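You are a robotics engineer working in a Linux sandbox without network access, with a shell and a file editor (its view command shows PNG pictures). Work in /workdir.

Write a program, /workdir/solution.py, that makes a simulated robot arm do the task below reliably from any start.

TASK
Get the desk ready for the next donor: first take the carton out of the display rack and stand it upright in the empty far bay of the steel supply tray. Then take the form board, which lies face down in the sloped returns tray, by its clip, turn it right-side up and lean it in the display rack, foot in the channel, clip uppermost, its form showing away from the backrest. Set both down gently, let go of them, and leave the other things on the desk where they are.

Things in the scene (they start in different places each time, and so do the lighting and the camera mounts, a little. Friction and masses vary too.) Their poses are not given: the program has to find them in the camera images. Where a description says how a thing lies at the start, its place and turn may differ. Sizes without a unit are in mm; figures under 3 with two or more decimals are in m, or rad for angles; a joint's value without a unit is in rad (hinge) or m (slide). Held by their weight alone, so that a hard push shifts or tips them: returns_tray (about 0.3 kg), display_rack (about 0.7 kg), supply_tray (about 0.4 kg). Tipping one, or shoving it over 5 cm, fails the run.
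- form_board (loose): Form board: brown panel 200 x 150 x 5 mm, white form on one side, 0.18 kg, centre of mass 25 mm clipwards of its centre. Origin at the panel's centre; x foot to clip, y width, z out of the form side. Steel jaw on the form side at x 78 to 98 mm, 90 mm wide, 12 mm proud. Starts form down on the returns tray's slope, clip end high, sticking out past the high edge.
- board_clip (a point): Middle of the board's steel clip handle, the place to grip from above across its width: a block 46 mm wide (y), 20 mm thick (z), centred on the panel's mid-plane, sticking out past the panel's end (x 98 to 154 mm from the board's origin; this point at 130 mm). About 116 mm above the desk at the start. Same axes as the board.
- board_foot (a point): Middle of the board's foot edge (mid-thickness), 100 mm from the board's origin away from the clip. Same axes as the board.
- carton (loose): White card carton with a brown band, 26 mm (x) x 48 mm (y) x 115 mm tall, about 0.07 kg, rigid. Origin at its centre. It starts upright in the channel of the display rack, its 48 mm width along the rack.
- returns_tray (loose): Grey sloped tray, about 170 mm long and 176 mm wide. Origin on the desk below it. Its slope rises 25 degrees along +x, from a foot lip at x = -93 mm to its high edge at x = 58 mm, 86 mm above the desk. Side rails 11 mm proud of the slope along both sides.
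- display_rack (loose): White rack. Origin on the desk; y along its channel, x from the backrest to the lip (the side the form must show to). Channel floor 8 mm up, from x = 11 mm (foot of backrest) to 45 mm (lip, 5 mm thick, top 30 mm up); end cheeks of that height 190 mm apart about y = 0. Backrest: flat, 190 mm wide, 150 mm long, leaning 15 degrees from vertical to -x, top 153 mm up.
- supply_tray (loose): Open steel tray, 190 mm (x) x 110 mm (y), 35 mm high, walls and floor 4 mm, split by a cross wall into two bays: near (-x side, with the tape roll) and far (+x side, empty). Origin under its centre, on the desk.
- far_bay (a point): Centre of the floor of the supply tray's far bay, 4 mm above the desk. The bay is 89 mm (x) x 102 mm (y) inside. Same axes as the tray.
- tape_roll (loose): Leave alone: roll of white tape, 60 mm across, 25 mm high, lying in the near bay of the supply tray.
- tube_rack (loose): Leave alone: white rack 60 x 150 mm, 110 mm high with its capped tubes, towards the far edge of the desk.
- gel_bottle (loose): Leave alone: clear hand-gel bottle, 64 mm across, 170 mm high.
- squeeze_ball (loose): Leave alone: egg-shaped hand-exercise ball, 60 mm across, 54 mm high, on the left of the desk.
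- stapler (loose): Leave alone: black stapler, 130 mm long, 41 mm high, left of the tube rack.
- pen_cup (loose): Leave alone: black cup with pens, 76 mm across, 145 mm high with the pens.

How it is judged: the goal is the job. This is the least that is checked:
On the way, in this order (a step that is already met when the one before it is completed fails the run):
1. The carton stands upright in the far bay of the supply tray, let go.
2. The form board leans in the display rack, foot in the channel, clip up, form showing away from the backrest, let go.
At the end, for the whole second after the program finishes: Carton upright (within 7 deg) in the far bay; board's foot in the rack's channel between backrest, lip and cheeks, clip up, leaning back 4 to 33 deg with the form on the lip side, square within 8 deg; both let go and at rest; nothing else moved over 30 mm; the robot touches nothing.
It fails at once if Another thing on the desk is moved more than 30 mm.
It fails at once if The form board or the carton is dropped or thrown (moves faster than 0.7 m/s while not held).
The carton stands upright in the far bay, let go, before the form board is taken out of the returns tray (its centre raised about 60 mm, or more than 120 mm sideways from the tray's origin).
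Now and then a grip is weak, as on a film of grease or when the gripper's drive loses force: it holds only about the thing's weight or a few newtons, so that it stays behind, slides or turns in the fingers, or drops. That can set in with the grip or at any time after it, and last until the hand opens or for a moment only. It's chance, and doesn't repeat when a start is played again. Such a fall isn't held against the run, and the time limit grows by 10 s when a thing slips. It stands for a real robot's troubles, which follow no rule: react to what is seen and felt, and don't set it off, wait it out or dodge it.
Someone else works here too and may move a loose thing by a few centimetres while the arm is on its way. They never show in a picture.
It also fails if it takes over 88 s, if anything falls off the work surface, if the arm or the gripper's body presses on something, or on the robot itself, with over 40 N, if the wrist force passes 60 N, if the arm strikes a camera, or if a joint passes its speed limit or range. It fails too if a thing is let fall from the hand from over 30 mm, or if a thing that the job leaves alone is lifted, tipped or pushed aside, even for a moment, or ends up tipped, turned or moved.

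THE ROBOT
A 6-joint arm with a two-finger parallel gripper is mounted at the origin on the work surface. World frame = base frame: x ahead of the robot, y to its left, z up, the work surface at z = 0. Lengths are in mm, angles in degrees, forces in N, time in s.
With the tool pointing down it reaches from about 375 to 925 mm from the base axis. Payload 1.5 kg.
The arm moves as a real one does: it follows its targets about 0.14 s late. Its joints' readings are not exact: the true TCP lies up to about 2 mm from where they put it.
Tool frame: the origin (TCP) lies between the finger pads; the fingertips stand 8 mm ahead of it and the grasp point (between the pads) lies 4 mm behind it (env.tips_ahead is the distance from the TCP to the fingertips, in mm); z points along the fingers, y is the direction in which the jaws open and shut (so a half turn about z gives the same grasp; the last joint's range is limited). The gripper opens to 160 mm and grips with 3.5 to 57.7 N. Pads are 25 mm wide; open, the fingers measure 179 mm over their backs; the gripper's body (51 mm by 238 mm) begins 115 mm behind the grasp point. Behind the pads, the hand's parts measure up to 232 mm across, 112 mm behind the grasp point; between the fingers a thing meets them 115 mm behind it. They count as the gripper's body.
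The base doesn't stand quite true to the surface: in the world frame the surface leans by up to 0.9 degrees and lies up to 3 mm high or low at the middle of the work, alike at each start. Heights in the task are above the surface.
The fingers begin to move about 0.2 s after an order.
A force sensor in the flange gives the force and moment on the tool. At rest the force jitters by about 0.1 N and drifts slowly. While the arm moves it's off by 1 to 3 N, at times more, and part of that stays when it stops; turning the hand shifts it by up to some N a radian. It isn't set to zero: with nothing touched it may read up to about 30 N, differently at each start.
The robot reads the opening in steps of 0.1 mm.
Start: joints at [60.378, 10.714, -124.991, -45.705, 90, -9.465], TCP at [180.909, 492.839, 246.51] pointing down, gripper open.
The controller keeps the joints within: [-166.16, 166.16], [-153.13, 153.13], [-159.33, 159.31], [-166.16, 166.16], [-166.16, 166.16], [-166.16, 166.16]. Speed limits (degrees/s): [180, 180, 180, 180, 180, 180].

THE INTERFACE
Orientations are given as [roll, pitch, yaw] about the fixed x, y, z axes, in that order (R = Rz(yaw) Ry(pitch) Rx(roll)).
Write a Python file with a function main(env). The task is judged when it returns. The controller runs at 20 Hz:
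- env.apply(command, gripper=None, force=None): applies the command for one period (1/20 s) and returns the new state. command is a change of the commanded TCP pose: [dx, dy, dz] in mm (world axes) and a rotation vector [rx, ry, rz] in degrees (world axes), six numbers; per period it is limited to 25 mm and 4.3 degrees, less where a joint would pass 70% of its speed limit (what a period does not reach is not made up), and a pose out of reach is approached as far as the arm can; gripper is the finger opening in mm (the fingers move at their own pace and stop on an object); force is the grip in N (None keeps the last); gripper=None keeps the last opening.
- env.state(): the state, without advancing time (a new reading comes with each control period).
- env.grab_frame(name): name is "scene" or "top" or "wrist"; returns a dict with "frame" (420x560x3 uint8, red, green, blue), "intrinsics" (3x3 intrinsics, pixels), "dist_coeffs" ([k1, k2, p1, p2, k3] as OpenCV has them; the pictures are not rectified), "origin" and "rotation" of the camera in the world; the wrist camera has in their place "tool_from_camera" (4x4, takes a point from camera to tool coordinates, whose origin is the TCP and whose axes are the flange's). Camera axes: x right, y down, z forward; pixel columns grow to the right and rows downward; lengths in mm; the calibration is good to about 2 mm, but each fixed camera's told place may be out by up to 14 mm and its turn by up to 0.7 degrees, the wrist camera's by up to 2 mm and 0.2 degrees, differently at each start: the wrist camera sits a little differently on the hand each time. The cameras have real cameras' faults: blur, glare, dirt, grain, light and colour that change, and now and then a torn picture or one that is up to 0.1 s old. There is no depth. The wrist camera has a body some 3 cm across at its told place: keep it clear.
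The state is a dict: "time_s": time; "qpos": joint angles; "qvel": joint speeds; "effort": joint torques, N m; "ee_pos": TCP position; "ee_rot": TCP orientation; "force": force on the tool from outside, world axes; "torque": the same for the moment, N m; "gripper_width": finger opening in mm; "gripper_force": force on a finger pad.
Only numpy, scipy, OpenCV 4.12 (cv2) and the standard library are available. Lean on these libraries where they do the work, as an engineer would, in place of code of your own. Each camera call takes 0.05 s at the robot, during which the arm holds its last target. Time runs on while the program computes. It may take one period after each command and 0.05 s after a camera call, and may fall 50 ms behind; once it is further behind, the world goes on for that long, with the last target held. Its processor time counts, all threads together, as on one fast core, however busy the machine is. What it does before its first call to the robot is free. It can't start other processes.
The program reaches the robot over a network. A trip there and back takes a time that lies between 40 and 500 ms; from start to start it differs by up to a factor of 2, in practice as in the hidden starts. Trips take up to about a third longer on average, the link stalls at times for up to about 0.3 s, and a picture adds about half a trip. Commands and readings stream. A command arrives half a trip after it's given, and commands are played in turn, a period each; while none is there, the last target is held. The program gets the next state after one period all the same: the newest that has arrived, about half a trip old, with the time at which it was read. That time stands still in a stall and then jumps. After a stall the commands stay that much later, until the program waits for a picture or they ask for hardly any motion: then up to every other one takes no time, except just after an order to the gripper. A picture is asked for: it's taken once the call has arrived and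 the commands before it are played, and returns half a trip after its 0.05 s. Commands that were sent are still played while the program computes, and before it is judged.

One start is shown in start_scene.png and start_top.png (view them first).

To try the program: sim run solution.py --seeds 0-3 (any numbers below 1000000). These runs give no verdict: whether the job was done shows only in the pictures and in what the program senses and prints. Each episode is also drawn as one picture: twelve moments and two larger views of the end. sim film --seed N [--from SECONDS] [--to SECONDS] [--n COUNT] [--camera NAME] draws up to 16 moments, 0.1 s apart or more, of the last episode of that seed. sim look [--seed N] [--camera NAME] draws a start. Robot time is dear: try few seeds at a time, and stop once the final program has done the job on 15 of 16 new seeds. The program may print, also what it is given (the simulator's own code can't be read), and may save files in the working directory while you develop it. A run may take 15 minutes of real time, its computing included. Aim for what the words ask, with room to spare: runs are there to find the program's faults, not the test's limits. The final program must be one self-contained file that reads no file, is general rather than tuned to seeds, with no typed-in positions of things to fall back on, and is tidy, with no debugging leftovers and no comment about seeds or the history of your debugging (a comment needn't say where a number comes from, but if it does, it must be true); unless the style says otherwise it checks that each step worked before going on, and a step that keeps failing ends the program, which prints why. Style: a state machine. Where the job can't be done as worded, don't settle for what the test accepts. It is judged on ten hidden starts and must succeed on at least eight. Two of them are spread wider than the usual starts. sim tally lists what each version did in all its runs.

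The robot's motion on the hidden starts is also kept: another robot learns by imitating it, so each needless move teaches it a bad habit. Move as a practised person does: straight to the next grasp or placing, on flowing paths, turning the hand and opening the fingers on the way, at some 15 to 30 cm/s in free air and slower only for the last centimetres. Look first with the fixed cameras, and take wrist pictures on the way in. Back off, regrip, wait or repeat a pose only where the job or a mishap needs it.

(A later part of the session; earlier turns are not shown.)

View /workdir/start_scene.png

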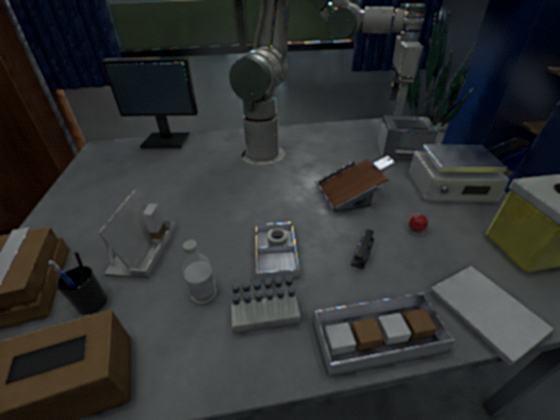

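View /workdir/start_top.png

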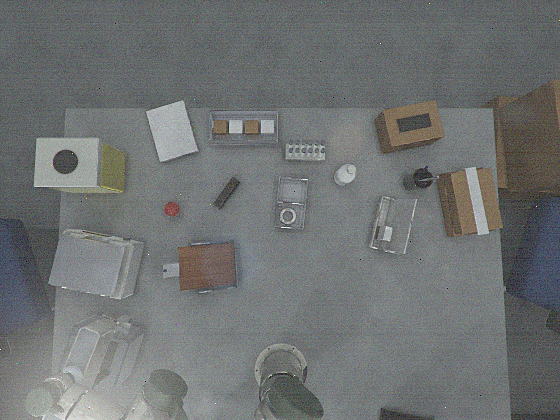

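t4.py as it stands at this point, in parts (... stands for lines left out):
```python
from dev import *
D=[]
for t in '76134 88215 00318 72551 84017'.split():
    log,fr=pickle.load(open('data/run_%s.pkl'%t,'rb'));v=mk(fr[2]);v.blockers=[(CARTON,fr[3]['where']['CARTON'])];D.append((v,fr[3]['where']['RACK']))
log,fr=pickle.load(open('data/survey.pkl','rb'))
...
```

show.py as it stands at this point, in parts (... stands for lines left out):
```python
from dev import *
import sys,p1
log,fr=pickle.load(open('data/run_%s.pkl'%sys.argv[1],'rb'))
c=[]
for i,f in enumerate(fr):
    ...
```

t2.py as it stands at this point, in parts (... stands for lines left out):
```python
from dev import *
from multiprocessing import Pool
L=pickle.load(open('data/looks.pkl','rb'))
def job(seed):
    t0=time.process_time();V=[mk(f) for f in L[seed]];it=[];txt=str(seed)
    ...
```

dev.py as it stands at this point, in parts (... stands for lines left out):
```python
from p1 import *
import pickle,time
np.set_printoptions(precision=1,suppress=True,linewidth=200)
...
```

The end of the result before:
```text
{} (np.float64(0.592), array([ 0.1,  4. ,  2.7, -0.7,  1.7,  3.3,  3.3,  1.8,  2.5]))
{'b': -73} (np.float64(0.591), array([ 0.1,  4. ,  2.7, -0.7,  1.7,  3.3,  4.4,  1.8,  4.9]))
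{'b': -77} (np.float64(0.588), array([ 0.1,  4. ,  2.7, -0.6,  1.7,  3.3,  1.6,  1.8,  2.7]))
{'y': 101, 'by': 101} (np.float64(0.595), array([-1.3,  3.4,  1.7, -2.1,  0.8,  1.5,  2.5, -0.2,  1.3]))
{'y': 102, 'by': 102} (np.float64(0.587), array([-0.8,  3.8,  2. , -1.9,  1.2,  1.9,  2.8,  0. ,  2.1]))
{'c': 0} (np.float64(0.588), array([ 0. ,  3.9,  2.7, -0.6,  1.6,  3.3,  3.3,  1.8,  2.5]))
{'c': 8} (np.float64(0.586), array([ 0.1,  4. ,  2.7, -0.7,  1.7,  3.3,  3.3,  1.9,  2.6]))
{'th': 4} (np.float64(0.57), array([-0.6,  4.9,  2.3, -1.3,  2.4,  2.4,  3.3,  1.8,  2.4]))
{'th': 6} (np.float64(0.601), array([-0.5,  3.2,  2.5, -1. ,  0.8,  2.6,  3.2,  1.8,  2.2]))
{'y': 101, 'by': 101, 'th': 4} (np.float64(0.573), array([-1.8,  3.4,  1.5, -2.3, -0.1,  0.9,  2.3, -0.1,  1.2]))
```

```bash
cd /workdir; cat > src.py <<'E'
"""Stand the carton in the supply tray, then lean the form board in the display rack.

Things are found by matching box models to the pictures: roughly with the fixed cameras, then
closely with the wrist camera on the way in. The job itself is the state machine in class Job.
Poses are 4x4 matrices, lengths are in mm and angles in degrees.
"""
from collections import Counter
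from itertools import product

import cv2
import numpy as np
from numpy.lib.stride_tricks import sliding_window_view
from scipy.ndimage import gaussian_filter1d, uniform_filter1d
from scipy.spatial.transform import Rotation

cv2.setNumThreads(1)

# ---------------------------------------------------------------- geometry

UP = np.array([0.0, 0.0, 1.0])
inverse = np.linalg.inv


def pose(xyz=(0, 0, 0), roll=0.0, pitch=0.0, yaw=0.0):
    T = np.eye(4)
    T[:3, :3] = Rotation.from_euler("xyz", [roll, pitch, yaw], degrees=True).as_matrix()
    T[:3, 3] = xyz
    return T


def transform(T, points):
    return np.asarray(points) @ T[:3, :3].T + T[:3, 3]


def shifted(T, offset):
    T = T.copy()
    T[:3, 3] += offset
    return T


def at_height(T, height):
    return shifted(T, (height - T[2, 3]) * UP)


def turned(T, rotvec, about=None):
    """T turned about fixed axes through a point, by default its own origin."""
    about = T[:3, 3] if about is None else about
    turn = np.eye(4)
    turn[:3, :3] = Rotation.from_rotvec(rotvec, degrees=True).as_matrix()
    return shifted(turn @ shifted(T, -about), about)


def yawed(T, angles):
    return [turned(T, a * UP) for a in angles]


def turn_between(A, B):
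    return Rotation.from_matrix(B[:3, :3] @ A[:3, :3].T).as_rotvec(degrees=True)


def distance(A, B):
    return np.linalg.norm(A[:3, 3] - B[:3, 3])


def differ(A, B, length, turn):
    return distance(A, B) > length or np.linalg.norm(turn_between(A, B)) > turn


def angle(a, b):
    return np.degrees(np.arccos(np.clip(np.dot(a, b), -1, 1)))


def unit(vectors):
    return vectors / (np.linalg.norm(vectors, axis=-1, keepdims=True) + 1e-9)


# ------------------------------------------------------------------ shapes

DIRECTIONS = 8                              # feature maps 0 to 7 hold edges, by direction
BROWN, WHITE, BLACK, BARE = range(8, 12)    # the next ones hold colours and bare desk
PLAIN = -1                                  # a surface whose colour tells nothing


def box(x, y, z, frame=np.eye(4)):
    """A box from its limits along the axes of a frame: (pose, half sizes)."""
    limits = np.array([x, y, z], float)
    return frame @ pose(limits.mean(1)), np.ptp(limits, axis=1) / 2


def tube(inner, outer, z):
    return [box((inner, outer), (-0.268 * outer, 0.268 * outer), z, pose(yaw=a))
            for a in range(0, 360, 30)]


class Shape:
    """A union of boxes, sampled into edge points and coloured surface points.

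    `colour` maps a surface point and its normal to a colour; `lines` are printed edges.
    """

    def __init__(self, boxes, spacing, colour=lambda point, normal: PLAIN, lines=()):
        def ticks(half, gap=spacing):
            count = max(1, round(2 * half / gap))
            return ((np.arange(count) + 0.5) / count * 2 - 1) * half

        self.frames = np.array([inverse(T) for T, _ in boxes])
        self.halves = np.array([half for _, half in boxes])
        signs = np.array(list(product((-1, 1), repeat=3)))
        self.corners = np.vstack([transform(T, signs * half) for T, half in boxes])
        self.centre = (self.corners.min(0) + self.corners.max(0)) / 2
        edges, faces = [], []
        for a, b in np.array(lines, float):
            edges += [((a + b) / 2 + t * unit(b - a), unit(b - a))
                      for t in ticks(np.linalg.norm(b - a) / 2)]
        for (T, half), i in product(boxes, range(3)):
            j, k = (i + 1) % 3, (i + 2) % 3
            axes, origin = T[:3, :3].T, T[:3, 3]
            for a, b in product((-half[j], half[j]), (-half[k], half[k])):
                points = origin + a * axes[j] + b * axes[k] + np.outer(ticks(half[i]), axes[i])
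                # One or three of the quadrants around a real edge are solid; a seam has two or four.
                solid = sum(self.clearance(points + c * axes[j] + d * axes[k]) <= 0
                            for c, d in product((-0.6, 0.6), repeat=2))
                edges += [(p, axes[i]) for p in points[solid % 2 == 1]]
            area = min(half[j], spacing) * min(half[k], spacing)
            for side, a, b in product((-1, 1), ticks(half[j], 2 * spacing), ticks(half[k], 2 * spacing)):
                normal = side * axes[i]
                faces.append((origin + half[i] * normal + a * axes[j] + b * axes[k], normal, area))
        self.edges, self.tangents = map(np.array, zip(*edges))
        self.faces, self.normals, self.areas = map(np.array, zip(*faces))
        self.colours = np.array([colour(point, normal) for point, normal, _ in faces])
        self.colour_share = 0.3 if {BROWN, BLACK} & set(self.colours) else 0.12

    def _local(self, points):
        return self.frames[:, :3, :3] @ points.T + self.frames[:, :3, 3:]

    def lowest(self, T):
        return transform(T, self.corners)[:, 2].min()

    def clearance(self, points):
        """Distance of each point from the shape; zero inside it."""
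        outside = np.maximum(np.abs(self._local(points)) - self.halves[:, :, None], 0)
        return np.linalg.norm(outside, axis=1).min(0)

    def hides(self, points, eye):
        """Whether the shape lies between the eye and each point."""
        start = self._local(eye[None])
        rate = 1 / (self._local(points) - start + 1e-9)
        middle, span = -start * rate, (self.halves[:, :, None] - 0.15) * np.abs(rate)
        enter, leave = (middle - span).max(1), (middle + span).min(1)
        return ((enter < leave) & (enter < 1) & (leave > 0)).any(0)


def board_colour(point, normal):
    if point[0] > 100.1 or abs(point[2]) > 2.6:
        return PLAIN
    return WHITE if normal[2] > 0.5 else BROWN


BAND = (-31, -7)
CARTON_SECTION = [(13, 24), (-13, 24), (-13, -24), (13, -24)]
CARTON = Shape([box((-13, 13), (-24, 24), (-57.5, 57.5))], 5,
               lambda point, normal: BROWN if BAND[0] < point[2] < BAND[1] else WHITE,
               [((*CARTON_SECTION[i - 1], z), (*CARTON_SECTION[i], z)) for i in range(4) for z in BAND])
BOARD = Shape([box((-100, 100), (-75, 75), (-2.5, 2.5)),
               box((98, 154), (-23, 23), (-10, 10)),
               box((78, 98), (-45, 45), (2.5, 14.5))], 10, board_colour,
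              [((-90, y, 2.5), (75, y, 2.5)) for y in (-67, 67)])
RACK = Shape([box((-74, 50), (-101, 101), (0, 8)),
              box((45, 50), (-101, 101), (8, 30)),
              box((5, 45), (-101, -95), (8, 30)),
              box((5, 45), (95, 101), (8, 30)),
              box((-6, 0), (-95, 95), (0, 150), pose((11, 0, 8), pitch=-15))],
             12, lambda point, normal: WHITE)
TRAY = Shape([box((-95, 95), (-55, 55), (0, 4))]
             + [box((-95, 95), (y, y + 4), (4, 35)) for y in (-55, 51)]
             + [box((x, x + 4), (-51, 51), (4, 35)) for x in (-95, -2, 91)], 14)
RETURNS_TRAY = Shape([box((-105, 62), (-88, 88), (-12, 8), pose((0, 0, 61), pitch=-25))], 30)
TAPE = Shape(tube(19, 30, (0, 25)), 16, lambda point, normal: WHITE)
BOTTLE = Shape(tube(0, 30, (0, 88)) + tube(0, 15, (150, 170)), 16, lambda point, normal: WHITE)
PEN_CUP = Shape(tube(0, 38, (0, 100)), 16, lambda point, normal: BLACK)
TUBE_RACK = Shape([box((-30, 30), (-75, 75), (0, 30))], 12, lambda point, normal: WHITE)
# Tall things to keep the hand away from: the look of each, its yaws, and the room it takes up.
TALL_THINGS = [(BOTTLE, [0], Shape(tube(0, 42, (0, 175)), 60)),
               (PEN_CUP, [0], Shape(tube(0, 52, (0, 150)), 60)),
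               (TUBE_RACK, range(-80, 91, 10), Shape([box((-36, 36), (-82, 82), (0, 114))], 60))]

BOARD_ON_SLOPE = pose((0, 0, 61), roll=180, pitch=-25)
CARTON_IN_CHANNEL = [pose((28, y, 65.5)) for y in range(-70, 71, 10)]
CARTON_IN_BAY = pose((46.5, 0, 61.5))
TAPE_IN_BAY = [pose((-46.5 + x, y, 4)) for x in (-8, 8) for y in (-10, 10)]
FOOT = np.array([-100.0, 0, 0])     # in the board's frame
FOOT_X = 26                         # where the foot goes across the rack's channel


def board_in_rack(rack, lean=None, x=FOOT_X, y=0):
    """The board with its foot in the channel; by default it rests on the backrest's top edge."""
    lean = np.degrees(np.arctan2(x + 25.2, 145)) if lean is None else lean
    return rack @ pose((x, y, 8), roll=180, pitch=-90 - lean) @ pose(-FOOT)


def stands_in_bay(carton, tray):
    x, y, z = (inverse(tray @ CARTON_IN_BAY) @ carton)[:3, 3]
    return angle(carton[:3, 2], UP) < 7 and abs(x) < 36 and abs(y) < 42 and abs(z) < 14


def leans_in_rack(board, rack):
    local = inverse(rack) @ board
    x, y, z = transform(local, FOOT)
    return (6 < x < 48 and abs(y) < 26 and z < 20
            and not differ(local, board_in_rack(np.eye(4), None, x, y), 25, 8))


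# ------------------------------------------------------------------ vision


class View:
    """One picture, with its camera's pose and the feature maps that shapes are matched to."""

    MARGIN = 90

    def __init__(self, shot, camera, mask=None):
        self.camera, self.eye = camera, camera[:3, 3]
        self.K, self.distortion = np.array(shot["intrinsics"]), np.array(shot["dist_coeffs"])
        self.blockers = []      # (shape, pose) of things that may hide the one looked for
        image = cv2.GaussianBlur(shot["frame"].astype(np.float32), (0, 0), 0.9)
        self.mask = np.ones(image.shape[:2], bool) if mask is None else mask
        desk = image[::6, ::6][self.mask[::6, ::6]] + 1
        tint = np.median(desk / desk.mean(1, keepdims=True), axis=0)
        red, green, blue = cv2.split(image / (tint * np.median(desk)))
        grey = (red + green + blue) / 3

        level = cv2.blur(grey, (21, 21)) + 0.3
        self.gradients = cv2.merge([cv2.Sobel(layer, cv2.CV_32F, dx, 1 - dx, scale=1 / 8) / level
                                    for layer in (grey, (red - blue) / 2) for dx in (1, 0)])
        self.noise = 0.012 + 2 * np.median(np.abs(self.gradients[::4, ::4, :2]))
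        slopes = []
        for a in np.arange(DIRECTIONS) * np.pi / DIRECTIONS:
            parts = cv2.transform(self.gradients, np.kron(np.eye(2), [np.cos(a), np.sin(a)]))
            slopes.append(cv2.magnitude(*cv2.split(parts)))
        edges = [np.maximum(slopes[k] - slopes[k - DIRECTIONS // 2], 0) for k in range(DIRECTIONS)]
        edges = [edge / (edge + self.noise) for edge in edges]

        small = np.clip(np.where(self.mask, grey, 1)[::8, ::8] * 80, 1, 255).astype(np.uint8)
        around = cv2.resize(cv2.medianBlur(small, 15 if mask is None else 51), grey.shape[::-1])
        contrast = grey * 80 / around
        brown = np.clip(((red - blue) / (red + blue + 0.2) - 0.06) / 0.1, 0, 1) * (red < 2.6 * green)
        white = np.clip((contrast - 1) / 0.3, 0, 1) * (1 - brown)
        black = np.clip((0.7 - contrast) / 0.25, 0, 1) * (1 - brown)
        bare = (1 - cv2.blur(np.max(edges, axis=0), (3, 3))) * (1 - white - brown)
        self.maps = np.array([np.pad(m * self.mask, self.MARGIN)
                              for m in edges + [brown, white, black, bare]])
        self.soft_maps = np.array([cv2.blur(m, (3, 3)) for m in self.maps])

    def project(self, points):
        local = (points - self.eye) @ self.camera[:3, :3]
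        xy = local[:, :2] / np.maximum(local[:, 2:], 1)
        r2 = np.minimum((xy * xy).sum(1, keepdims=True), 1.6)   # keeps far-off points off the picture
        k1, k2, _, _, k3 = self.distortion
        return xy * (1 + r2 * (k1 + r2 * (k2 + r2 * k3))) * np.diag(self.K)[:2] + self.K[:2, 2]

    def point_at(self, pixel, height):
        xy = cv2.undistortPoints(np.reshape(pixel, (1, 1, 2)), self.K, self.distortion)
        ray = self.camera[:3, :3] @ np.append(xy, 1)
        return self.eye + ray * (height - self.eye[2]) / ray[2]

    def shows(self, pixels):
        u, v = np.rint(pixels).astype(int).T
        rows, columns = self.mask.shape
        inside = (u > 5) & (u < columns - 6) & (v > 5) & (v < rows - 6)
        inside[inside] = self.mask[v[inside], u[inside]]
        return inside

    def _seen(self, shape, T, points):
        """Indices, world points and pixels of those points of a shape that are in sight."""
        world = transform(T, points)
        pixels = self.project(world)
        seen = self.shows(pixels)
        for other, place in [(shape, T)] + self.blockers:
            back = inverse(place)
            seen &= ~other.hides(transform(back, world), transform(back, self.eye))
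        return np.flatnonzero(seen), world[seen], pixels[seen]

    def edges(self, shape, T):
        """Edge points in sight: world points, pixels, image normals and apparent lengths."""
        index, world, pixels = self._seen(shape, T, shape.edges)
        along = self.project(world + shape.tangents[index] @ T[:3, :3].T) - pixels
        return world, pixels, unit(along[:, ::-1] * [1, -1]), np.linalg.norm(along, axis=1)

    def slide(self, layers, pixels, weights, radius, stride=1):
        """Slide weighted features over the maps: the best score and its shift in pixels."""
        radius = min(int(radius), self.MARGIN) // stride * stride
        u, v = (np.rint(pixels).astype(int) + self.MARGIN - radius).T
        windows = sliding_window_view(self.maps if stride == 1 else self.soft_maps,
                                      (2 * radius + 1,) * 2, axis=(1, 2))[..., ::stride, ::stride]
        scores = np.einsum("i,ijk->jk", weights.astype(np.float32), windows[layers, v, u])
        _, best, _, place = cv2.minMaxLoc(scores)
        return best, np.array(place, float) * stride - radius

    def match(self, shape, T, radius=0, stride=1):
        """Score (0 to 1) and shift of a shape, by its edges, its colours and the desk around it."""
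        world, pixels, normals, weights = self.edges(shape, T)
        if len(pixels) < 8:
            return 0.0, np.zeros(2)
        slant = np.arctan2(normals[:, 1], normals[:, 0])
        layers = np.rint(slant * DIRECTIONS / np.pi).astype(int) % DIRECTIONS
        back = inverse(T)
        eye, rays = transform(back, self.eye), world - self.eye
        aside = 5 * normals @ self.camera[:3, :2].T * (rays @ self.camera[:3, 2:3]) / self.K[0, 0]
        left, right = (~shape.hides(transform(back, self.eye + 2 * (rays + side * aside)), eye)
                       for side in (1, -1))
        weights = weights * np.where(left | right, 1, 0.5)      # the outline counts double
        weights /= weights.sum() + 0.06 * len(shape.edges) * weights.mean()
        ring = np.r_[weights[left], weights[right]]
        pixels = np.vstack([pixels, (pixels + 5 * normals)[left], (pixels - 5 * normals)[right]])
        layers = np.r_[layers, np.full(len(ring), BARE)]
        weights = np.r_[0.85 * weights, 0.15 * ring / max(ring.sum(), 0.1)]
        facing = (shape.normals * unit(eye - shape.faces)).sum(1)
        coloured = np.flatnonzero((shape.colours != PLAIN) & (facing > 0.02))
        if len(coloured):
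            index, _, spots = self._seen(shape, T, shape.faces[coloured])
            colours = shape.colours[coloured[index]]
            areas = (shape.areas * facing)[coloured[index]] * np.where(colours == BROWN, 4, 1)
            pixels, layers = np.vstack([pixels, spots]), np.r_[layers, colours]
            weights = np.r_[(1 - shape.colour_share) * weights,
                            shape.colour_share * areas / max(areas.sum(), 1)]
        return self.slide(layers, pixels, weights, radius, stride)

    def search(self, shape, guesses, reach, stride=1):
        """Slide each guess up to `reach` mm over the desk: (score, pose) pairs, best first."""
        found = []
        for T in guesses:
            centre = transform(T, shape.centre)
            depth = max((centre - self.eye) @ self.camera[:3, 2], 50)
            score, shift = self.match(shape, T, reach * self.K[0, 0] / depth + 1, stride)
            if score > 0:
                spot = self.point_at(self.project(centre[None])[0] + shift, centre[2])
                T = shifted(T, spot - centre)
            found.append((score, T))
        return ranked(found)

    def edge_errors(self, shape, T, reach):
        """Pixels from a shape's edges to the picture's, with their Jacobian and weights."""
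        world, pixels, normals, _ = self.edges(shape, T)
        if not len(world):
            return np.zeros(0), np.zeros((0, 6)), np.zeros(0)
        steps = np.arange(-reach, reach + 0.1, 0.25)
        lines = (pixels[:, None] + steps[:, None] * normals[:, None]).astype(np.float32)
        samples = cv2.remap(self.gradients, lines, None, cv2.INTER_CUBIC)
        across = np.einsum("ijkl,il->ijk", samples.reshape(len(world), -1, 2, 2), normals)
        strength = gaussian_filter1d(np.linalg.norm(across, axis=2), 1.5, axis=1, mode="nearest")
        inner, steps = strength[:, 1:-1], steps[1:-1]
        peaks = (inner > strength[:, :-2]) & (inner >= strength[:, 2:])
        merit = peaks * inner / (inner + 3 * self.noise) * np.exp(-(steps / reach) ** 2)
        slope = np.column_stack([((self.project(world + axis) - pixels) * normals).sum(1)
                                 for axis in np.eye(3)])
        jacobian = np.hstack([slope, np.radians(np.cross(world - T[:3, 3], slope))])
        return steps[merit.argmax(1)], jacobian, merit.max(1)


def hand_mask(shot, opening):
    """The pixels of a wrist picture that the hand leaves free."""
    half, to_camera = opening / 2, inverse(shot["tool_from_camera"])
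    finger = ((-1, 9), (10, 9), (-1, -45), (5, -112), (17, -112))
    parts = [list(product((-26, 14.5), (-119, 119), (-112,)))]
    for side in (-1, 1):
        parts.append(list(product((0, 22), (side * (half + 3), side * 119), (-112,))))
        parts.append([(x, side * (half + y), z) for x in (-14, 14) for y, z in finger])
    mask = np.ones(shot["frame"].shape[:2], np.uint8)
    for part in parts:
        pixels = transform(to_camera, part) @ np.transpose(shot["intrinsics"])
        cv2.fillConvexPoly(mask, cv2.convexHull(np.int32(pixels[:, :2] / pixels[:, 2:])), 0)
    return mask > 0


# How far a guess may be out: mm along x, y, z and degrees about them.
ON_DESK = (20, 20, 4, 0.3, 0.3, 10)
SLIDING = (20, 20, 0.01, 0.01, 0.01, 10)
FREE = (8, 8, 8, 5, 5, 5)
SEEN_FAR, SEEN_CLOSE = 0.3, 0.42    # least scores that count as seen, by fixed and wrist cameras


def refine(views, shape, T, spread):
    """Robust least-squares fit of a shape's edges to the pictures, from a close guess."""
    prior, moved = 1 / np.square(spread), np.zeros(6)
    for reach in (5, 4, 3, 3, 2, 2, 2):
        errors, jacobian, weights = map(
            np.concatenate, zip(*(view.edge_errors(shape, T, reach) for view in views)))
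        weighted = jacobian.T * weights / (1 + (3 * errors / reach) ** 2)
        step = np.linalg.solve(weighted @ jacobian + np.diag(prior), weighted @ errors - prior * moved)
        moved += step
        T = shifted(turned(T, step[3:]), step[:3])
    return T


def ranked(found):
    return sorted(found, key=lambda item: -item[0])


def distinct(found, count):
    """The first few poses of a search that differ from each other."""
    kept = []
    for _, T in found:
        if all(differ(T, other, 25, 20) for other in kept):
            kept.append(T)
            if len(kept) == count:
                break
    return kept


def find_on_desk(top, scene, shape, attitudes, content=None, taken=(), rows=(420, 650)):
    """Search the arm's workspace in the top picture for a thing: (score, pose).

    The finds are judged in both fixed pictures, together with what the thing should contain,
    given as (shape, places). The poses in `taken` belong to other things.
    """
    guesses = [shifted(T, (x, y, 0)) for x, y in product(rows, range(-440, 441, 220)) for T in attitudes]
    found = [(score, T) for score, T in top.search(shape, guesses, 120, 2)
             if all(distance(T, other) > 95 for other in taken)]
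    finds = []
    for T in distinct(found, 8):
        from_top, T = top.search(shape, yawed(T, (-6, -3, 0, 3, 6)), 15)[0]
        from_side, S = scene.search(shape, [T], 40)[0]
        total = alone = (from_top + from_side) / 2
        if content:
            inside = [view.search(content[0], [place @ P for P in content[1]], 8)[0][0]
                      for view, place in ((top, T), (scene, S))]
            total = 0.7 * alone + 0.3 * np.mean(inside)
        finds.append((total, alone, T))
    total, _, best = ranked(finds)[0]
    return total, ranked([(alone, T) for _, alone, T in finds if not differ(T, best, 70, 45)])[0][1]


def find_near(view, shape, guess, turn=24):
    """Find a thing that stands on the desk near a guess, in a wrist picture: (score, pose)."""
    _, T = view.search(shape, yawed(guess, range(-turn, turn + 1, 3)), 80, 3)[0]
    _, T = view.search(shape, yawed(T, range(-6, 7, 2)), 20, 2)[0]
    guesses = [shifted(G, dz * UP) for G in yawed(T, (-1, 0, 1)) for dz in (-3, 0, 3)]
    T = refine([view], shape, view.search(shape, guesses, 6)[0][1], ON_DESK)
    return view.match(shape, T)[0], T


def find_in_hand(views, shape, tool, held):
    """Score and tool-frame pose of a load that may have turned or slid between the pads."""
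    pads = np.array([0, 0, -7.0])
    outward = -held[:3, 2 if shape is CARTON else 0]
    moves = np.array([np.cross((0, 1, 0), outward), outward])

    def slipped(slip):
        return turned(shifted(held, slip[1:] @ moves), (0, slip[0], 0), pads)

    def score(slip, stride=1):
        T = tool @ slipped(slip)
        scores = [views[0].match(shape, T, 2 * stride - 2, stride)[0]]
        scores += [view.match(shape, T, 3)[0] for view in views[1:]]
        return np.mean(scores) - 0.04 * np.tanh(np.linalg.norm(slip / (6, 8, 15)))

    grid = np.array(list(product(range(-80, 81, 4), (0,), (0, 8, 16, 24))), float)
    steps = np.array(list(product((0, -1, 1), repeat=3)))
    finds = []
    for slip in [np.zeros(3)] + sorted(grid, key=lambda slip: -score(slip, 3))[:2]:
        for size in (2.5, 1.5, 0.8):
            slip = max(slip + size * steps, key=score)
        finds.append((score(slip), slipped(slip)))
    return ranked(finds)[0]


def fallen_attitudes(shape):
    """Ways in which the carton or the board may come to rest on the desk or against something."""
    if shape is CARTON:
        tilts = [pose(pitch=pitch) @ pose(yaw=spin) for pitch in (0, 25, 65, 90, 110) for spin in (0, 90)]
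    else:
        tilts = [pose(roll=roll, pitch=-rise) for roll in (0, 180) for rise in (-20, 0, 25, 50, 72)]
    return [T for tilt in tilts for T in yawed(shifted(tilt, -shape.lowest(tilt) * UP), range(0, 360, 15))]


def fit_freely(views, shape, guesses):
    """Score and pose of a thing at any attitude, climbing from guesses; the first view leads."""
    random, lead = np.random.default_rng(0), views[0]

    def judged(T, stride):
        score, T = lead.search(shape, [T], 6, stride)[0]
        score *= min(1, 0.4 + lead.shows(lead.project(transform(T, shape.edges))).mean())
        others = np.mean([view.match(shape, T, 2, stride)[0] for view in views[1:]])
        return 0.6 * score + 0.4 * others - 0.01 * max(0, -3 - shape.lowest(T)), T

    def climbed(T, sizes, stride):
        best = judged(T, stride)
        for size in sizes:
            depth = 1.5 * size * random.normal() * unit(best[1][:3, 3] - lead.eye)
            spin = size * random.normal(size=3) * (random.random(3) < 0.6)
            trial = shifted(turned(best[1], best[1][:3, :3] @ spin), depth)
            best = ranked([best, judged(trial, stride)])[0]
        return best

    finds = ranked([climbed(T, np.geomspace(14, 4, 50), 2) for T in guesses])
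    _, T = ranked([climbed(T, np.geomspace(10, 1.5, 110), 1) for _, T in finds[:3]])[0]
    T = refine(views[:-1], shape, T, FREE) if len(views) > 2 else T
    return judged(T, 1)[0], T


def has_moved(before, after, shape, T):
    """Whether the edges seen on a thing in one fixed picture lie elsewhere in a later one."""
    near = np.zeros(before.maps.shape[1:], np.uint8)
    u, v = (np.rint(after.edges(shape, T)[1]).astype(int) + View.MARGIN).T
    near[v, u] = 1
    strength = before.maps[:DIRECTIONS] * cv2.dilate(near, np.ones((5, 5), np.uint8))
    layers, v, u = np.nonzero(strength > 0.3)
    weights = strength[layers, v, u]
    score, shift = after.slide(layers, np.column_stack([u, v]) - View.MARGIN,
                               weights / max(weights @ weights, 1), 3)
    print("moved?", round(score, 2), shift) #DBG
    return score < 0.75 or np.abs(shift).max() > 1


# --------------------------------------------------------------------- arm

PERIOD = 0.05
START = pose((180.909, 492.839, 246.51), roll=180, yaw=69.843)  # the controller's first target
SHOULDER, OFFSET, UPPER_ARM, FOREARM, WRIST, HAND = 339.56, 86.33, 420.47, 333.94, 206.47, 267.17
FAST, BRISK, GENTLE, SLOW, CREEP = 280, 170, 100, 45, 11        # mm/s
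TURN_RATE, JOINT_RATE = 55, 95                                  # degrees/s
INNER_RADIUS = 430                                              # paths skirt the base this far out


def joints(tools):
    """Inverse kinematics for a stack of tool poses, on the branch that the arm starts in."""
    axis = tools[:, :3, 2]
    wrist = tools[:, :3, 3] - HAND * axis
    base = (np.arctan2(wrist[:, 1], wrist[:, 0])
            - np.arcsin(np.minimum(OFFSET / np.hypot(wrist[:, 0], wrist[:, 1]), 1)))
    out = np.column_stack([np.cos(base), np.sin(base), 0 * base])
    side = np.cross(UP, out)
    link = unit(np.cross(axis, side))
    fourth = wrist - WRIST * link
    r, h = (fourth * out).sum(1), fourth[:, 2] - SHOULDER
    bend = np.arccos(np.clip((r * r + h * h - UPPER_ARM ** 2 - FOREARM ** 2)
                             / (2 * UPPER_ARM * FOREARM), -1, 1))
    lift = np.arctan2(r, h) - np.arctan2(FOREARM * np.sin(bend), UPPER_ARM + FOREARM * np.cos(bend))
    pitch = (np.arctan2((link * out).sum(1), link[:, 2]) - lift - bend + np.pi) % (2 * np.pi) - np.pi
    swing = np.arccos(np.clip(-(axis * side).sum(1), -1, 1))
    spin = np.arctan2(-(tools[:, :3, 1] * link).sum(1), (tools[:, :3, 0] * link).sum(1))
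    return np.degrees(np.column_stack([base, lift, -bend, pitch, swing, spin]))


def reachable(tools):
    """Whether all the poses keep clear of joint limits, singularities and the arm itself."""
    q = joints(np.array(tools))
    return np.all((q > (-150, -45, -155, -125, 20, -161)) & (q < (150, 100, -15, 110, 160, 161)))


def coordinates(T):
    """Position, roll, pitch and yaw, with the yaw wound the way that the last joint can follow."""
    roll, pitch, yaw = Rotation.from_matrix(T[:3, :3]).as_euler("xyz", degrees=True)
    q = joints(T[None])[0]
    return np.r_[T[:3, 3], roll % 360, pitch, yaw + 360 * np.round((q[0] - q[5] - yaw) / 360)]


def twist(A, B):
    return abs(coordinates(A)[5] - coordinates(B)[5])


def poses(rows):
    stack = np.tile(np.eye(4), (len(rows), 1, 1))
    stack[:, :3, :3] = Rotation.from_euler("xyz", rows[:, 3:], degrees=True).as_matrix()
    stack[:, :3, 3] = rows[:, :3]
    return stack


def trajectory(start, legs, blend):
    """One pose per period along legs of (pose, speed), with corners rounded over `blend` periods."""
    rows, speeds = [coordinates(start)], []
    for T, speed in legs:
        leg = np.linspace(rows[-1], coordinates(T), 21)
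        radius = np.hypot(leg[:, 0], leg[:, 1])
        leg[:, :2] *= np.maximum(min(INNER_RADIUS, radius[0], radius[-1]) / radius, 1)[:, None]
        for _ in range(10):     # bow the leg outwards where the elbow would fold too far
            if joints(poses(leg))[:, 2].min() > -156:
                break
            leg[:, :2] += 12 * np.sin(np.linspace(0, np.pi, 21))[:, None] * unit(leg[:, :2])
        rows += list(leg[1:])
        speeds += [speed] * 20
    rows = np.array(rows)
    steps = np.diff(rows, axis=0)
    times = np.r_[0, np.cumsum(np.max([
        np.linalg.norm(steps[:, :3], axis=1) / speeds,
        np.linalg.norm(steps[:, 3:], axis=1) / TURN_RATE,
        np.abs(np.diff(joints(poses(rows)), axis=0)).max(1) / JOINT_RATE], axis=0))]
    lead = blend // 2 + 1
    ticks = np.arange(1 - lead, np.ceil(times[-1] / PERIOD) + lead + 1) * PERIOD
    rows = np.column_stack([np.interp(ticks, times, column) for column in rows.T])
    for size in (blend, 3):
        rows = uniform_filter1d(rows, size, axis=0, mode="nearest")
    return poses(rows)


class Stop(Exception):
    """The job cannot go on."""


class Arm:
    """The robot, with the pose and the grip last commanded."""

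    def __init__(self, env):
        self.env, self.target, self.grip = env, START, None

    @property
    def tool(self):
        state = self.env.state()
        return pose(state["ee_pos"], *state["ee_rot"])

    @property
    def force(self):
        return np.array(self.env.state()["force"])

    @property
    def opening(self):
        return self.env.state()["gripper_width"]

    @property
    def slack(self):
        return self.env.state()["gripper_force"] < 0.5 * self.grip

    def step(self, T=None, opening=None, grip=None):
        T = self.target if T is None else T
        command = np.r_[T[:3, 3] - self.target[:3, 3], turn_between(self.target, T)]
        self.target, self.grip = T, grip or self.grip
        self.env.apply(command, gripper=opening, force=grip)

    def move(self, legs, opening=None, grip=None, until=None, blend=7):
        """Follow the legs; brake and return False as soon as `until` holds."""
        path = trajectory(self.target, legs, blend)
        if np.any(np.abs(joints(path)) > (165, 152, 159, 165, 165, 165)):
            raise Stop("the way leads out of the arm's reach")
        for T in path:
            stride = T[:3, 3] - self.target[:3, 3]
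            self.step(T, opening, grip)
            opening = grip = None
            if until and until():
                if stride[2] > -0.5 * np.linalg.norm(stride):   # on the way down, stop at once
                    for share in (0.7, 0.4, 0.15):
                        self.step(shifted(self.target, share * stride))
                return False
        return True

    def settle(self):
        """Let the arm catch up with its target."""
        for _ in range(3):
            self.step()

    def stop_pressing(self):
        height = self.tool[2, 3] + 0.5
        while self.target[2, 3] < height - 0.1:
            self.step(at_height(self.target, min(height, self.target[2, 3] + 12)))

    def bumps(self):
        """A test for contact forces beyond those felt now."""
        rest = self.force
        return lambda: np.linalg.norm(self.force - rest) > 9

    def touch_down(self, goal, grip):
        """Lower the load until something bears it; return how far above the goal that is."""
        felt = [self.force[2]] * 14

        def borne():
            felt.append(self.force[2])
            creeping = self.target[2, 3] - goal[2, 3] < 3
            return felt[-1] - np.median(felt[-14:-3]) > (2 if creeping else 6)

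        over = max(0.7 * (self.target[2, 3] - goal[2, 3]), 45)
        legs = [(over, BRISK), (16, BRISK), (3, SLOW), (-10, CREEP)]
        self.move([(shifted(goal, height * UP), speed) for height, speed in legs], 0, grip, borne)
        self.stop_pressing()
        return self.target[2, 3] - goal[2, 3]

    def wait_for_fingers(self, done):
        for _ in range(30):
            self.step()
            if done():
                return

    def fixed_view(self, name):
        shot = self.env.grab_frame(name)
        return View(shot, pose(shot["origin"], *shot["rotation"]))

    def wrist_view(self):
        shot = self.env.grab_frame("wrist")
        if distance(self.tool, self.target) > 5:    # a late reading, or the arm was still moving
            self.settle()
            shot = self.env.grab_frame("wrist")
        return View(shot, self.tool @ shot["tool_from_camera"], hand_mask(shot, self.opening))


# ---------------------------------------------------------------- planning

CLEAR = 195                         # a height that passes over everything on the desk
FIRM, MODERATE, EASED = 50, 20, 6   # grips, N
PLAY = 26                           # how much wider than the load the fingers open
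HAND_BODY = np.array(list(product((-26, 0, 26), np.linspace(-119, 119, 13), (-116, -150, -190)))
                     + list(product((50, 88), (-18, 18), (-172, -208))))    # with the camera


def hand_points(tool, width):
    half = (width + PLAY) / 2
    sides = np.outer((-1, 1), (width / 2 + 4, half, half + 9)).ravel()
    fingers = list(product((-12, 0, 12), sides, (8, -5, -20, -40, -65, -90)))
    return transform(tool, np.vstack([fingers, HAND_BODY]))


def hand_fits(tool, width, obstacles):
    """Whether the open hand can come straight down to a pose."""
    points = np.vstack([hand_points(tool, width) + rise * UP for rise in (0, 15, 30, 50, 80)])
    return all(shape.clearance(transform(inverse(T), points)).min() > 3 for shape, T in obstacles)


def grasp_options(shape, place, now):
    """Tool poses that grip the carton or the board's clip, handiest first, with the widths gripped."""
    if shape is CARTON:
        length = place[:3, 2]
        grips = [(pose((0, 0, z), 180, slant, yaw), 26 if yaw % 180 else 48, 60 * abs(30 - z))
                 for z, yaw, slant in product((30, 44, 0), (0, 90, 180, 270), range(-70, 71, 10))]
    else:
        length = place[:3, 0]
        grips = [(pose((128, 0, 0), pitch=slant - 90) @ pose(yaw=yaw), 46, 0)
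                 for yaw, slant in product((0, 180), range(-85, 86, 10))]
    options = []
    for grip, width, cost in grips:
        tool = place @ grip @ pose((0, 0, 4))
        tilt, roll = angle(-tool[:3, 2], UP), abs(90 - angle(tool[:3, 1], UP))
        lift = max(0, 4 - hand_points(tool, width)[:, 2].min())     # keeps the fingertips off the desk
        if tilt < 66 and roll < 40 and lift < 13:
            cost += (1.2 * tilt ** 2 + angle(-tool[:3, 2], length) ** 2 + 6 * roll ** 2
                     + 5 * twist(tool, now) + 50 * (48 - width))
            if shape is CARTON:
                cost += 1500 * tool[2, 0]       # a slight tilt shows the camera the carton's front
            options.append((-cost, shifted(tool, lift * UP), width))
    return [option[1:] for option in ranked(options)]


def squared(held):
    """A load's pose in the tool frame once the closing pads have squared and centred it."""
    across = max(np.vstack([held[:3, :3].T, -held[:3, :3].T]), key=lambda axis: axis[1])
    held = turned(held, np.degrees(np.cross(across, (0, 1, 0))), np.zeros(3))
    return shifted(held, (0, -held[1, 3], 0))


def plan_standing(tray, held, width, now, obstacles):
    """The tool pose, as a list of one, that stands the held carton squarely in the far bay."""
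    goals = [tray @ CARTON_IN_BAY @ pose(yaw=yaw) @ inverse(held) for yaw in (0, 90, 180, 270)]
    goals = [T for T in goals if T[2, 2] < -0.2 and reachable([T, shifted(T, CLEAR * UP)])
             and hand_fits(T, width, obstacles)]
    return sorted(goals, key=lambda T: twist(T, now))[:1]


def plan_leaning(rack, held):
    """Tool poses from where the held board's foot lands in the channel to where it is let go.

    Close to its base the arm cannot tilt the hand as far as the board leans. The hand then turns
    less than the board, which pivots between the eased fingers while the channel keeps its foot.
    """
    def tool_at(lean, pivot):
        T = board_in_rack(rack, lean) @ inverse(held)
        return turned(T, pivot * rack[:3, 1], transform(T, (0, 0, -7)))

    def feasible(tools, rises):
        return (all(T[2, 2] < -0.45 for T in tools)
                and reachable([shifted(T, rise * UP) for T in tools for rise in rises]))

    rest = angle(board_in_rack(rack)[:3, 0], rack[:3, 2]) - 0.5
    landings = [lean for lean in range(0, -36, -5) if feasible([tool_at(lean, 0)], range(0, CLEAR + 1, 39))]
    for pivot in range(0, 76, 5):
        if feasible([tool_at(rest, pivot)], (0, 35, 70)):
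            for lean in landings:
                stroke = [tool_at(*step) for step in np.linspace((lean, 0), (rest, pivot), 7)]
                if feasible(stroke, (0,)):
                    return stroke
    return []


# ----------------------------------------------------------- state machine

NAMES = {BOARD: "form board", RACK: "display rack", TRAY: "supply tray", CARTON: "carton"}
# How each thing stands at the start, and what it contains.
SOUGHT = {BOARD: (yawed(BOARD_ON_SLOPE, range(0, 360, 15)), None),
          RACK: (yawed(pose(), range(0, 360, 10)), (CARTON, CARTON_IN_CHANNEL)),
          TRAY: (yawed(pose(), range(-80, 81, 10)), (TAPE, TAPE_IN_BAY))}
FALLEN = {shape: fallen_attitudes(shape) for shape in (CARTON, BOARD)}


class Job:
    """The state machine. Each state is a method that does a step, checks it and returns the next.

    survey -> approach -> take -> carry -> aim_carton -> stand_carton -> check_carton
           -> approach -> take -> carry -> aim_board -> lean_board -> check_board

    Mishaps lead to put_back (a failing grip), search (a lost load) or sight_rack (a moved rack).
    """

    TRIES = 5

    def __init__(self, env):
        self.arm = Arm(env)
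        self.where = {}             # shape -> pose as last seen
        self.load = CARTON          # the thing being worked on
        self.width = None           # its width between the pads
        self.held = None            # its pose in the tool frame
        self.grasp = None           # the tool pose at which it was taken
        self.search_views = []      # pictures of it, if it has strayed from its holder
        self.first_views = None     # top and scene pictures of the undisturbed desk
        self.rack_view = None       # scene picture from when the rack was last measured
        self.scene_shift = 0        # pixels by which the scene camera's calibration is out
        self.board_fell = False

    def run(self):
        state, visits = self.survey, Counter()
        while state:
            name = f"{state.__name__} ({NAMES[self.load]})"
            visits[name] += 1
            if visits[name] > self.TRIES:
                raise Stop(f"{name} did not work in {self.TRIES} tries")
            self.say(name)
            state = state()
        self.say("done")

    # Helpers

    def say(self, text):
        print(f"{self.arm.env.state()['time_s']:5.1f} s  {text}")

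    def lost(self):
        return self.arm.opening < self.width - 8

    def let_go(self):
        self.arm.step(opening=self.width + PLAY)
        self.arm.wait_for_fingers(lambda: self.arm.opening > self.width + 5)

    def scene_view(self):
        view = self.arm.fixed_view("scene")
        view.K[:2, 2] += self.scene_shift
        return view

    def note_rack(self):
        """Keep a scene picture of the rack just measured, and correct that camera's aim by it."""
        self.rack_view = self.arm.fixed_view("scene")
        _, self.scene_shift = self.rack_view.match(RACK, self.where[RACK], 12)

    def obstacles(self):
        return [item for item in self.where.items() if item[0] is not self.load]

    def plan_placing(self, held, width, now):
        if self.load is CARTON:
            return plan_standing(self.where[TRAY], held, width, now, self.obstacles())
        return plan_leaning(self.where[RACK], held)

    def placing(self):
        plan = self.plan_placing(self.held, self.width, self.arm.target)
        if not plan:
            raise Stop(f"the arm cannot set the {NAMES[self.load]} down as it is held")
        return plan

    def choose_grasp(self):
        """The handiest grasp from which the load can also be set down: (tool pose, width)."""
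        place = self.where[self.load]
        for tool, width in grasp_options(self.load, place, self.arm.target):
            if (reachable([shifted(tool, rise * UP) for rise in (0, 70, 130, max(130, 230 - tool[2, 3]))])
                    and hand_fits(tool, width, self.obstacles())
                    and self.plan_placing(inverse(tool) @ place, width, tool)):
                return tool, width
        raise Stop(f"the {NAMES[self.load]} lies where the hand cannot take it")

    def aloft(self, tool):
        """The tool pose raised or lowered until its load just passes over everything."""
        return shifted(tool, (CLEAR - self.load.lowest(tool @ self.held)) * UP)

    def over_goal(self):
        goal = self.placing()[0]
        return shifted(goal, 100 * UP) if self.load is CARTON else self.aloft(goal)

    def travel(self, goal, opening):
        """Take the empty hand to a pose above the things on the desk."""
        now = self.arm.target
        rise = [(at_height(now, CLEAR), FAST)] if now[2, 3] < CLEAR else []
        self.arm.move(rise + [(goal, FAST)], None if rise and not self.lost() else opening, blend=11)
        self.arm.settle()

    # States

    def survey(self):
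        """Find the board, the rack with the carton, and the supply tray with the fixed cameras."""
        top, scene = self.first_views = self.arm.fixed_view("top"), self.scene_view()
        self.where = {}
        for shape, sought in SOUGHT.items():
            score, self.where[shape] = find_on_desk(top, scene, shape, *sought, self.where.values())
            print(NAMES[shape], round(score, 2), fmt(self.where[shape])) #DBG
            if score < SEEN_FAR:
                self.say(f"cannot see the {NAMES[shape]}")
                return self.survey
        places = [self.where[RACK] @ T for T in CARTON_IN_CHANNEL]
        self.where[CARTON] = top.search(CARTON, places, 4)[0][1]
        self.where[RETURNS_TRAY] = self.where[BOARD] @ inverse(BOARD_ON_SLOPE)
        return self.approach

    def approach(self):
        """Go above the load and measure its pose with the wrist camera."""
        grasp, self.width = self.choose_grasp()
        self.travel(at_height(grasp, max(grasp[2, 3] + 130, CLEAR + 25)), 130)
        view, expected = self.arm.wrist_view(), self.where[self.load]
        if self.search_views:
            score, T = fit_freely([view] + self.search_views, self.load,
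                                  [expected, view.search(self.load, [expected], 40, 2)[0][1]])
        elif self.load is BOARD:
            score, T = find_near(view, BOARD, expected)
        else:
            score, rack = find_near(view, RACK, self.where[RACK])
            if score < 0.5:
                score, rack = find_near(view, RACK, self.where[RACK], 180)
            print("rack", round(score, 2), fmt(rack)) #DBG
            if score < SEEN_CLOSE:
                self.say("the rack is not where it seemed to be")
                self.travel(START, 130)
                return self.survey
            self.where[RACK], view.blockers = rack, [(RACK, rack)]
            places = [P for T in CARTON_IN_CHANNEL for P in yawed(rack @ T, (-4, 0, 4))]
            T = refine([view], CARTON, view.search(CARTON, places, 6)[0][1], SLIDING)
            score = view.match(CARTON, T)[0]
        print("load", round(score, 2), fmt(T)) #DBG
        if score < (SEEN_CLOSE if self.search_views or self.load is CARTON else 0.55):
            self.say(f"the {NAMES[self.load]} is not where it was")
            return self.search
        self.where[self.load] = T
        return self.approach if differ(T, expected, 110, 30) else self.take

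    def take(self):
        """Go down to the load and close the fingers on it."""
        arm = self.arm
        self.grasp, self.width = self.choose_grasp()
        over = at_height(self.grasp, max(arm.target[2, 3] - 50, self.grasp[2, 3] + 60))
        legs = [(over, BRISK), (shifted(self.grasp, 25 * UP), BRISK), (self.grasp, GENTLE)]
        if not arm.move(legs, self.width + PLAY, until=arm.bumps()):
            self.say("touched something on the way down")
            arm.stop_pressing()
            return self.approach
        arm.step(opening=0, grip=MODERATE if self.load is CARTON else FIRM)
        if self.rack_view is None:
            self.note_rack()
        arm.wait_for_fingers(lambda: self.lost() or arm.opening < self.width + 1)
        arm.step()
        if abs(arm.opening - self.width) > 5:
            self.say(f"the fingers closed to {arm.opening:.0f} mm instead of {self.width} mm")
            self.let_go()
            return self.approach
        self.held = squared(inverse(arm.tool) @ self.where[self.load])
        return self.carry

    def carry(self):
        """Lift the load, turning it upright, and bring it above its place."""
        arm, start = self.arm, self.arm.target
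        top = start
        if self.load is BOARD:
            length = (start @ self.held)[:3, 0]
            hanging = turned(start, unit(np.cross(length, UP)) * angle(length, UP))
            if reachable([self.aloft(shifted(hanging, -50 * length))]) and hanging[2, 2] < -0.45:
                top = shifted(hanging, -50 * length)
        legs = [(shifted(start, 22 * UP), GENTLE), (self.aloft(top), FAST),
                (self.aloft(self.placing()[0]), FAST), (self.over_goal(), FAST)]
        slack = []

        def failing():
            slack.append(arm.slack)
            return self.lost() or (slack[-3:] == [True] * 3 and distance(arm.target, start) < 60)

        if not arm.move(legs, until=failing, blend=11):
            self.say("the grip is failing")
            return self.put_back if not self.lost() else self.after_loss()
        arm.settle()
        return self.aim_carton if self.load is CARTON else self.aim_board

    def after_loss(self):
        """The state that follows a loss: a load that had hardly left may be back where it was."""
        self.say(f"lost the {NAMES[self.load]}")
        return self.approach if distance(self.arm.tool, self.grasp) < 130 else self.search

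    def put_back(self):
        """Lower a load whose grip has gone slack to where it came from, to take it afresh."""
        if not self.arm.move([(shifted(self.grasp, 4 * UP), GENTLE)], until=self.interrupted()):
            self.arm.stop_pressing()
        self.let_go()
        return self.approach

    def interrupted(self):
        bumps = self.arm.bumps()
        return lambda: self.lost() or bumps()

    def aim_carton(self):
        """Measure the carton in the hand and the tray below it."""
        arm, view, before = self.arm, self.arm.wrist_view(), self.held
        if self.lost():
            return self.after_loss()
        s_, self.held = find_in_hand([view], CARTON, arm.tool, before)
        view.blockers = [(CARTON, arm.tool @ self.held)]
        score, tray = find_near(view, TRAY, self.where[TRAY])
        print("inhand", round(s_, 2), fmt(inverse(before) @ self.held), "tray", round(score, 2), fmt(tray)) #DBG
        if score < SEEN_CLOSE:
            self.say("the tray is not where it was")
            _, tray = find_on_desk(arm.fixed_view("top"), self.scene_view(), TRAY, *SOUGHT[TRAY],
                                   [self.where[RACK], self.where[BOARD]])
        self.where[TRAY] = tray
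        if score < SEEN_CLOSE or differ(self.over_goal(), arm.target, 70, 12):
            arm.move([(self.aloft(arm.target), FAST), (self.aloft(self.over_goal()), FAST)]
                     if score < SEEN_CLOSE else [(self.over_goal(), BRISK)])
            arm.settle()
            return self.aim_carton
        return self.stand_carton

    def stand_carton(self):
        """Lower the carton onto the floor of the far bay and let go."""
        gap = self.arm.touch_down(self.placing()[0], MODERATE)
        print("gap", round(gap, 1)) #DBG
        if gap > 15 and not self.lost():
            self.say(f"the carton landed {gap:.0f} mm too high")
            self.arm.move([(self.over_goal(), BRISK)])
            self.arm.settle()
            return self.aim_carton
        self.let_go()
        return self.check_carton

    def check_carton(self):
        """See that the carton stands by itself between the open fingers."""
        view = self.arm.wrist_view()
        view.blockers = [(TRAY, self.where[TRAY])]
        standing = self.where[TRAY] @ CARTON_IN_BAY
        score, T = view.search(CARTON, yawed(standing, (-3, 0, 3, 87, 90, 93)), 12)[0]
        print("check", round(score, 2), fmt(inverse(standing) @ T)) #DBG
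        if score < SEEN_CLOSE:
            self.say("cannot see the carton standing in the bay")
            return self.search
        self.where[CARTON] = T
        return self.next_load()

    def next_load(self):
        """The state that follows once the load is in its place."""
        self.search_views = []
        if self.load is CARTON and not leans_in_rack(self.where[BOARD], self.where[RACK]):
            self.load = BOARD
            return self.approach
        if self.load is BOARD and self.board_fell:      # it may have knocked the carton over
            self.load, self.board_fell = CARTON, False
            self.travel(pose(at_height(self.where[CARTON], 320)[:3, 3], 180, 0, 90), 130)
            return self.search
        return None

    def aim_board(self):
        """Measure the board in the hand, and see whether the rack has stayed where it was."""
        arm, before = self.arm, self.held
        scene, wrist = self.scene_view(), arm.wrist_view()
        if self.lost():
            return self.after_loss()
        s_, self.held = find_in_hand([wrist, scene], BOARD, arm.tool, before)
        print("inhand", round(s_, 2), fmt(inverse(before) @ self.held)) #DBG
        scene.blockers = [(BOARD, arm.tool @ self.held)]
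        if has_moved(self.rack_view, scene, RACK, self.where[RACK]):
            self.say("the rack seems to have moved")
            return self.sight_rack
        if differ(self.over_goal(), arm.target, 70, 12):
            self.say("the board has turned in the fingers")
            arm.move([(self.over_goal(), BRISK)])
            arm.settle()
            return self.aim_board
        return self.lean_board

    def sight_rack(self):
        """Draw back until the wrist camera sees past the board, and measure the rack again."""
        arm, rack = self.arm, self.where[RACK]
        spots = [self.aloft(shifted(turned(arm.target, nod * rack[:3, 1]), -back * rack[:3, 0]))
                 for nod, back in ((0, 190), (15, 130), (30, 70), (45, 20))]
        spot = next((T for T in spots if reachable([T])), arm.target)
        arm.move([(spot, FAST)])
        arm.settle()
        view = arm.wrist_view()
        view.blockers = [(BOARD, arm.tool @ self.held)]
        score, rack = find_near(view, RACK, rack)
        print("rack", round(score, 2), fmt(rack)) #DBG
        if score < SEEN_CLOSE:
            arm.move([(self.over_goal(), FAST)])
            return self.aim_board
        self.where[RACK] = rack
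        self.note_rack()
        arm.move([(self.over_goal(), FAST)])
        return self.lean_board

    def lean_board(self):
        """Stand the board's foot in the channel, lean it onto the backrest and let go."""
        arm, stroke = self.arm, self.placing()
        gap = arm.touch_down(stroke[0], MODERATE)
        print("gap", round(gap, 1), fmt(stroke[0]), fmt(stroke[-1])) #DBG
        if not self.lost():
            if gap > 13:
                self.say(f"the board landed {gap:.0f} mm too high")
                arm.move([(self.over_goal(), BRISK)], 0, FIRM)
                arm.settle()
                return self.aim_board
            arm.move([(shifted(T, gap * UP), GENTLE) for T in stroke[1:]], 0, EASED)
        self.let_go()
        arm.move([(shifted(arm.target, 70 * UP), BRISK)])
        arm.settle()
        return self.check_board

    def check_board(self):
        """See that the board leans in the rack."""
        rack = self.where[RACK]
        views = [self.scene_view(), self.arm.wrist_view()]
        for view in views:
            view.blockers = [(RACK, rack)]
        places = [board_in_rack(rack, None, x, y) for x, y in product(range(14, 43, 4), range(-18, 19, 6))]
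        score, T = ranked([(np.mean([view.match(BOARD, T, 3)[0] for view in views]), T) for T in places])[0]
        print("check", round(score, 2), transform(inverse(rack) @ T, FOOT)) #DBG
        if score < 0.33:
            self.say("cannot see the board leaning in the rack")
            return self.search
        self.where[BOARD] = T
        return self.next_load()

    def search(self):
        """Look down from above for a load that has strayed, however it lies."""
        arm, shape = self.arm, self.load
        x, y = arm.tool[:2, 3] * max(1, INNER_RADIUS / np.hypot(*arm.tool[:2, 3]))
        height, tile = (300, 130) if shape is CARTON else (380, 200)
        bearing = np.degrees(np.arctan2(y, x))
        yaw = np.clip(coordinates(arm.target)[5], bearing - 140, bearing + 135)
        self.travel(pose((x, y, height), 180, 0, yaw), 160)
        self.search_views = [self.scene_view(), arm.wrist_view()][::-1]
        guesses = [shifted(T, (x + dx, y + dy, 0))
                   for dx, dy in product((-tile, 0, tile), repeat=2) for T in FALLEN[shape]]
        found = self.search_views[0].search(shape, guesses, 0.55 * tile, 4)
        score, T = fit_freely(self.search_views, shape, distinct(found, 12))
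        print("found", round(score, 2), fmt(T)) #DBG
        if score < 0.36:
            self.say(f"cannot see the {NAMES[shape]}")
            return self.search
        self.where[shape] = T
        if stands_in_bay(T, self.where[TRAY]) if shape is CARTON else leans_in_rack(T, self.where[RACK]):
            return self.next_load()
        if shape is BOARD:
            self.board_fell |= distance(T, self.where[CARTON]) < 250
        for look, yaws, room in TALL_THINGS:
            if room not in self.where:
                _, self.where[room] = find_on_desk(*self.first_views, look, yawed(pose(), yaws),
                                                   rows=(520, 750), taken=[self.where[RACK], self.where[TRAY]])
        return self.approach


def main(env):
    try:
        Job(env).run()
    except Stop as reason:
        print(f"stopped: {reason}")
E
sed -i 's/from p1 import/from src import/; s/return wrist_view(f,pose(s\[.ee_pos.\],\*s\[.ee_rot.\]),s\[.gripper_width.\])/return View(f,pose(s["ee_pos"],*s["ee_rot"])@f["tool_from_camera"],hand_mask(f,s["gripper_width"]))/' dev.py; sed -i 's/import sys,p1/import sys,src as p1/' show.py
cat > t5.py <<'E'
from dev import *
tool=lambda f:pose(f['state']['ee_pos'],*f['state']['ee_rot'])
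for t in '76134 88215 00318 72551 84017'.split():
    log,fr=pickle.load(open('data/run_%s.pkl'%t,'rb'));V=[mk(f) for f in fr];W=fr[-1]['where']
    h=fr[4]['held'];t0=time.process_time();s,H=find_in_hand([V[4]],CARTON,tool(fr[4]),h);print(t,'carton',round(s,2),fmt(inverse(h)@H),round(time.process_time()-t0,2))
    for a,d in((15,8),(-30,15),(0,18)):
        h2=turned(shifted(h,d*h[:3,2]),(0,a,0),np.array([0,0,-7.]));print('    ',fmt(inverse(H)@find_in_hand([V[4]],CARTON,tool(fr[4]),h2)[1]))
    print('  false scores',[round(find_near(V[i],sh,shifted(at_height(W[a],z),(0,0,0))@P,180)[0],2) for i,sh,a,z,P in [(2,TRAY,'RACK',0,pose()),(4,RACK,'TRAY',0,pose()),(2,BOARD,'RACK',0,BOARD_ON_SLOPE)]],round(find_near(V[2],RACK,W['RACK']@pose((-24,0,0),yaw=180))[0],2))
    if len(fr)<10: continue
    for i in (6,8): V[i].K[:2,2]+=fr[6]['shift']
    h=fr[7]['held'];t0=time.process_time();s,H=find_in_hand([V[7],V[6]],BOARD,tool(fr[7]),h);print('  board',round(s,2),fmt(inverse(h)@H),round(time.process_time()-t0,2))
    for a,d in((15,8),(-30,15),(0,18),(6,0)):
        h2=turned(shifted(h,d*h[:3,0]),(0,a,0),np.array([0,0,-7.]));print('    ',fmt(inverse(H)@find_in_hand([V[7],V[6]],BOARD,tool(fr[7]),h2)[1]))
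    V[6].blockers=[(BOARD,tool(fr[7])@H)];has_moved(V[3],V[6],RACK,W['RACK']);has_moved(V[1],V[6],RACK,W['RACK'])
    for d in ((8,0),(0,5),(-5,6)):
        g=mk(dict(fr[6],frame=np.roll(fr[6]['frame'],d,(1,0))));g.K=V[6].K;g.blockers=V[6].blockers;print('   rolled',end=' ');has_moved(V[3],g,RACK,W['RACK'])
    for vs in ([V[8],V[9]],[V[6]]):
        for v in vs:v.blockers=[(RACK,W['RACK'])]
        print('  check',max((np.mean([v.match(BOARD,board_in_rack(W['RACK'],None,x,y),3)[0] for v in vs]).round(2),x,y,[round(v.match(BOARD,board_in_rack(W['RACK'],None,x,y),3)[0],2) for v in vs]) for x,y in product(range(14,43,4),range(-18,19,6))))
E
OMP_NUM_THREADS=1 python3 t5.py
cat > t6.py <<'E'
from dev import *
from multiprocessing import Pool
L=pickle.load(open('data/looks.pkl','rb'))
def job(seed):
    V=[mk(f) for f in L[seed]];w={};txt=str(seed)
    for sh,so in SOUGHT.items(): s,w[sh]=find_on_desk(*V,sh,*so,w.values());txt+=' %.2f'%s
    for look,yaws,room in TALL_THINGS: s,w[look]=find_on_desk(*V,look,yawed(pose(),yaws),rows=(520,750),taken=[w[RACK],w[TRAY]]);txt+=' | %.2f %4.0f %4.0f'%(s,*w[look][:2,3])
    return txt+' rack yaw %.0f'%fmt(w[RACK])[5],cv2.resize(draw(L[seed][0],V[0],list(w.items()))[220:640,280:920],None,fx=.5,fy=.5,interpolation=cv2.INTER_AREA)
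r=Pool(4).map(job,sorted(L))
for t,_ in r:print(t)
mont([i for _,i in r],6)
E
OMP_NUM_THREADS=1 python3 t6.py
```

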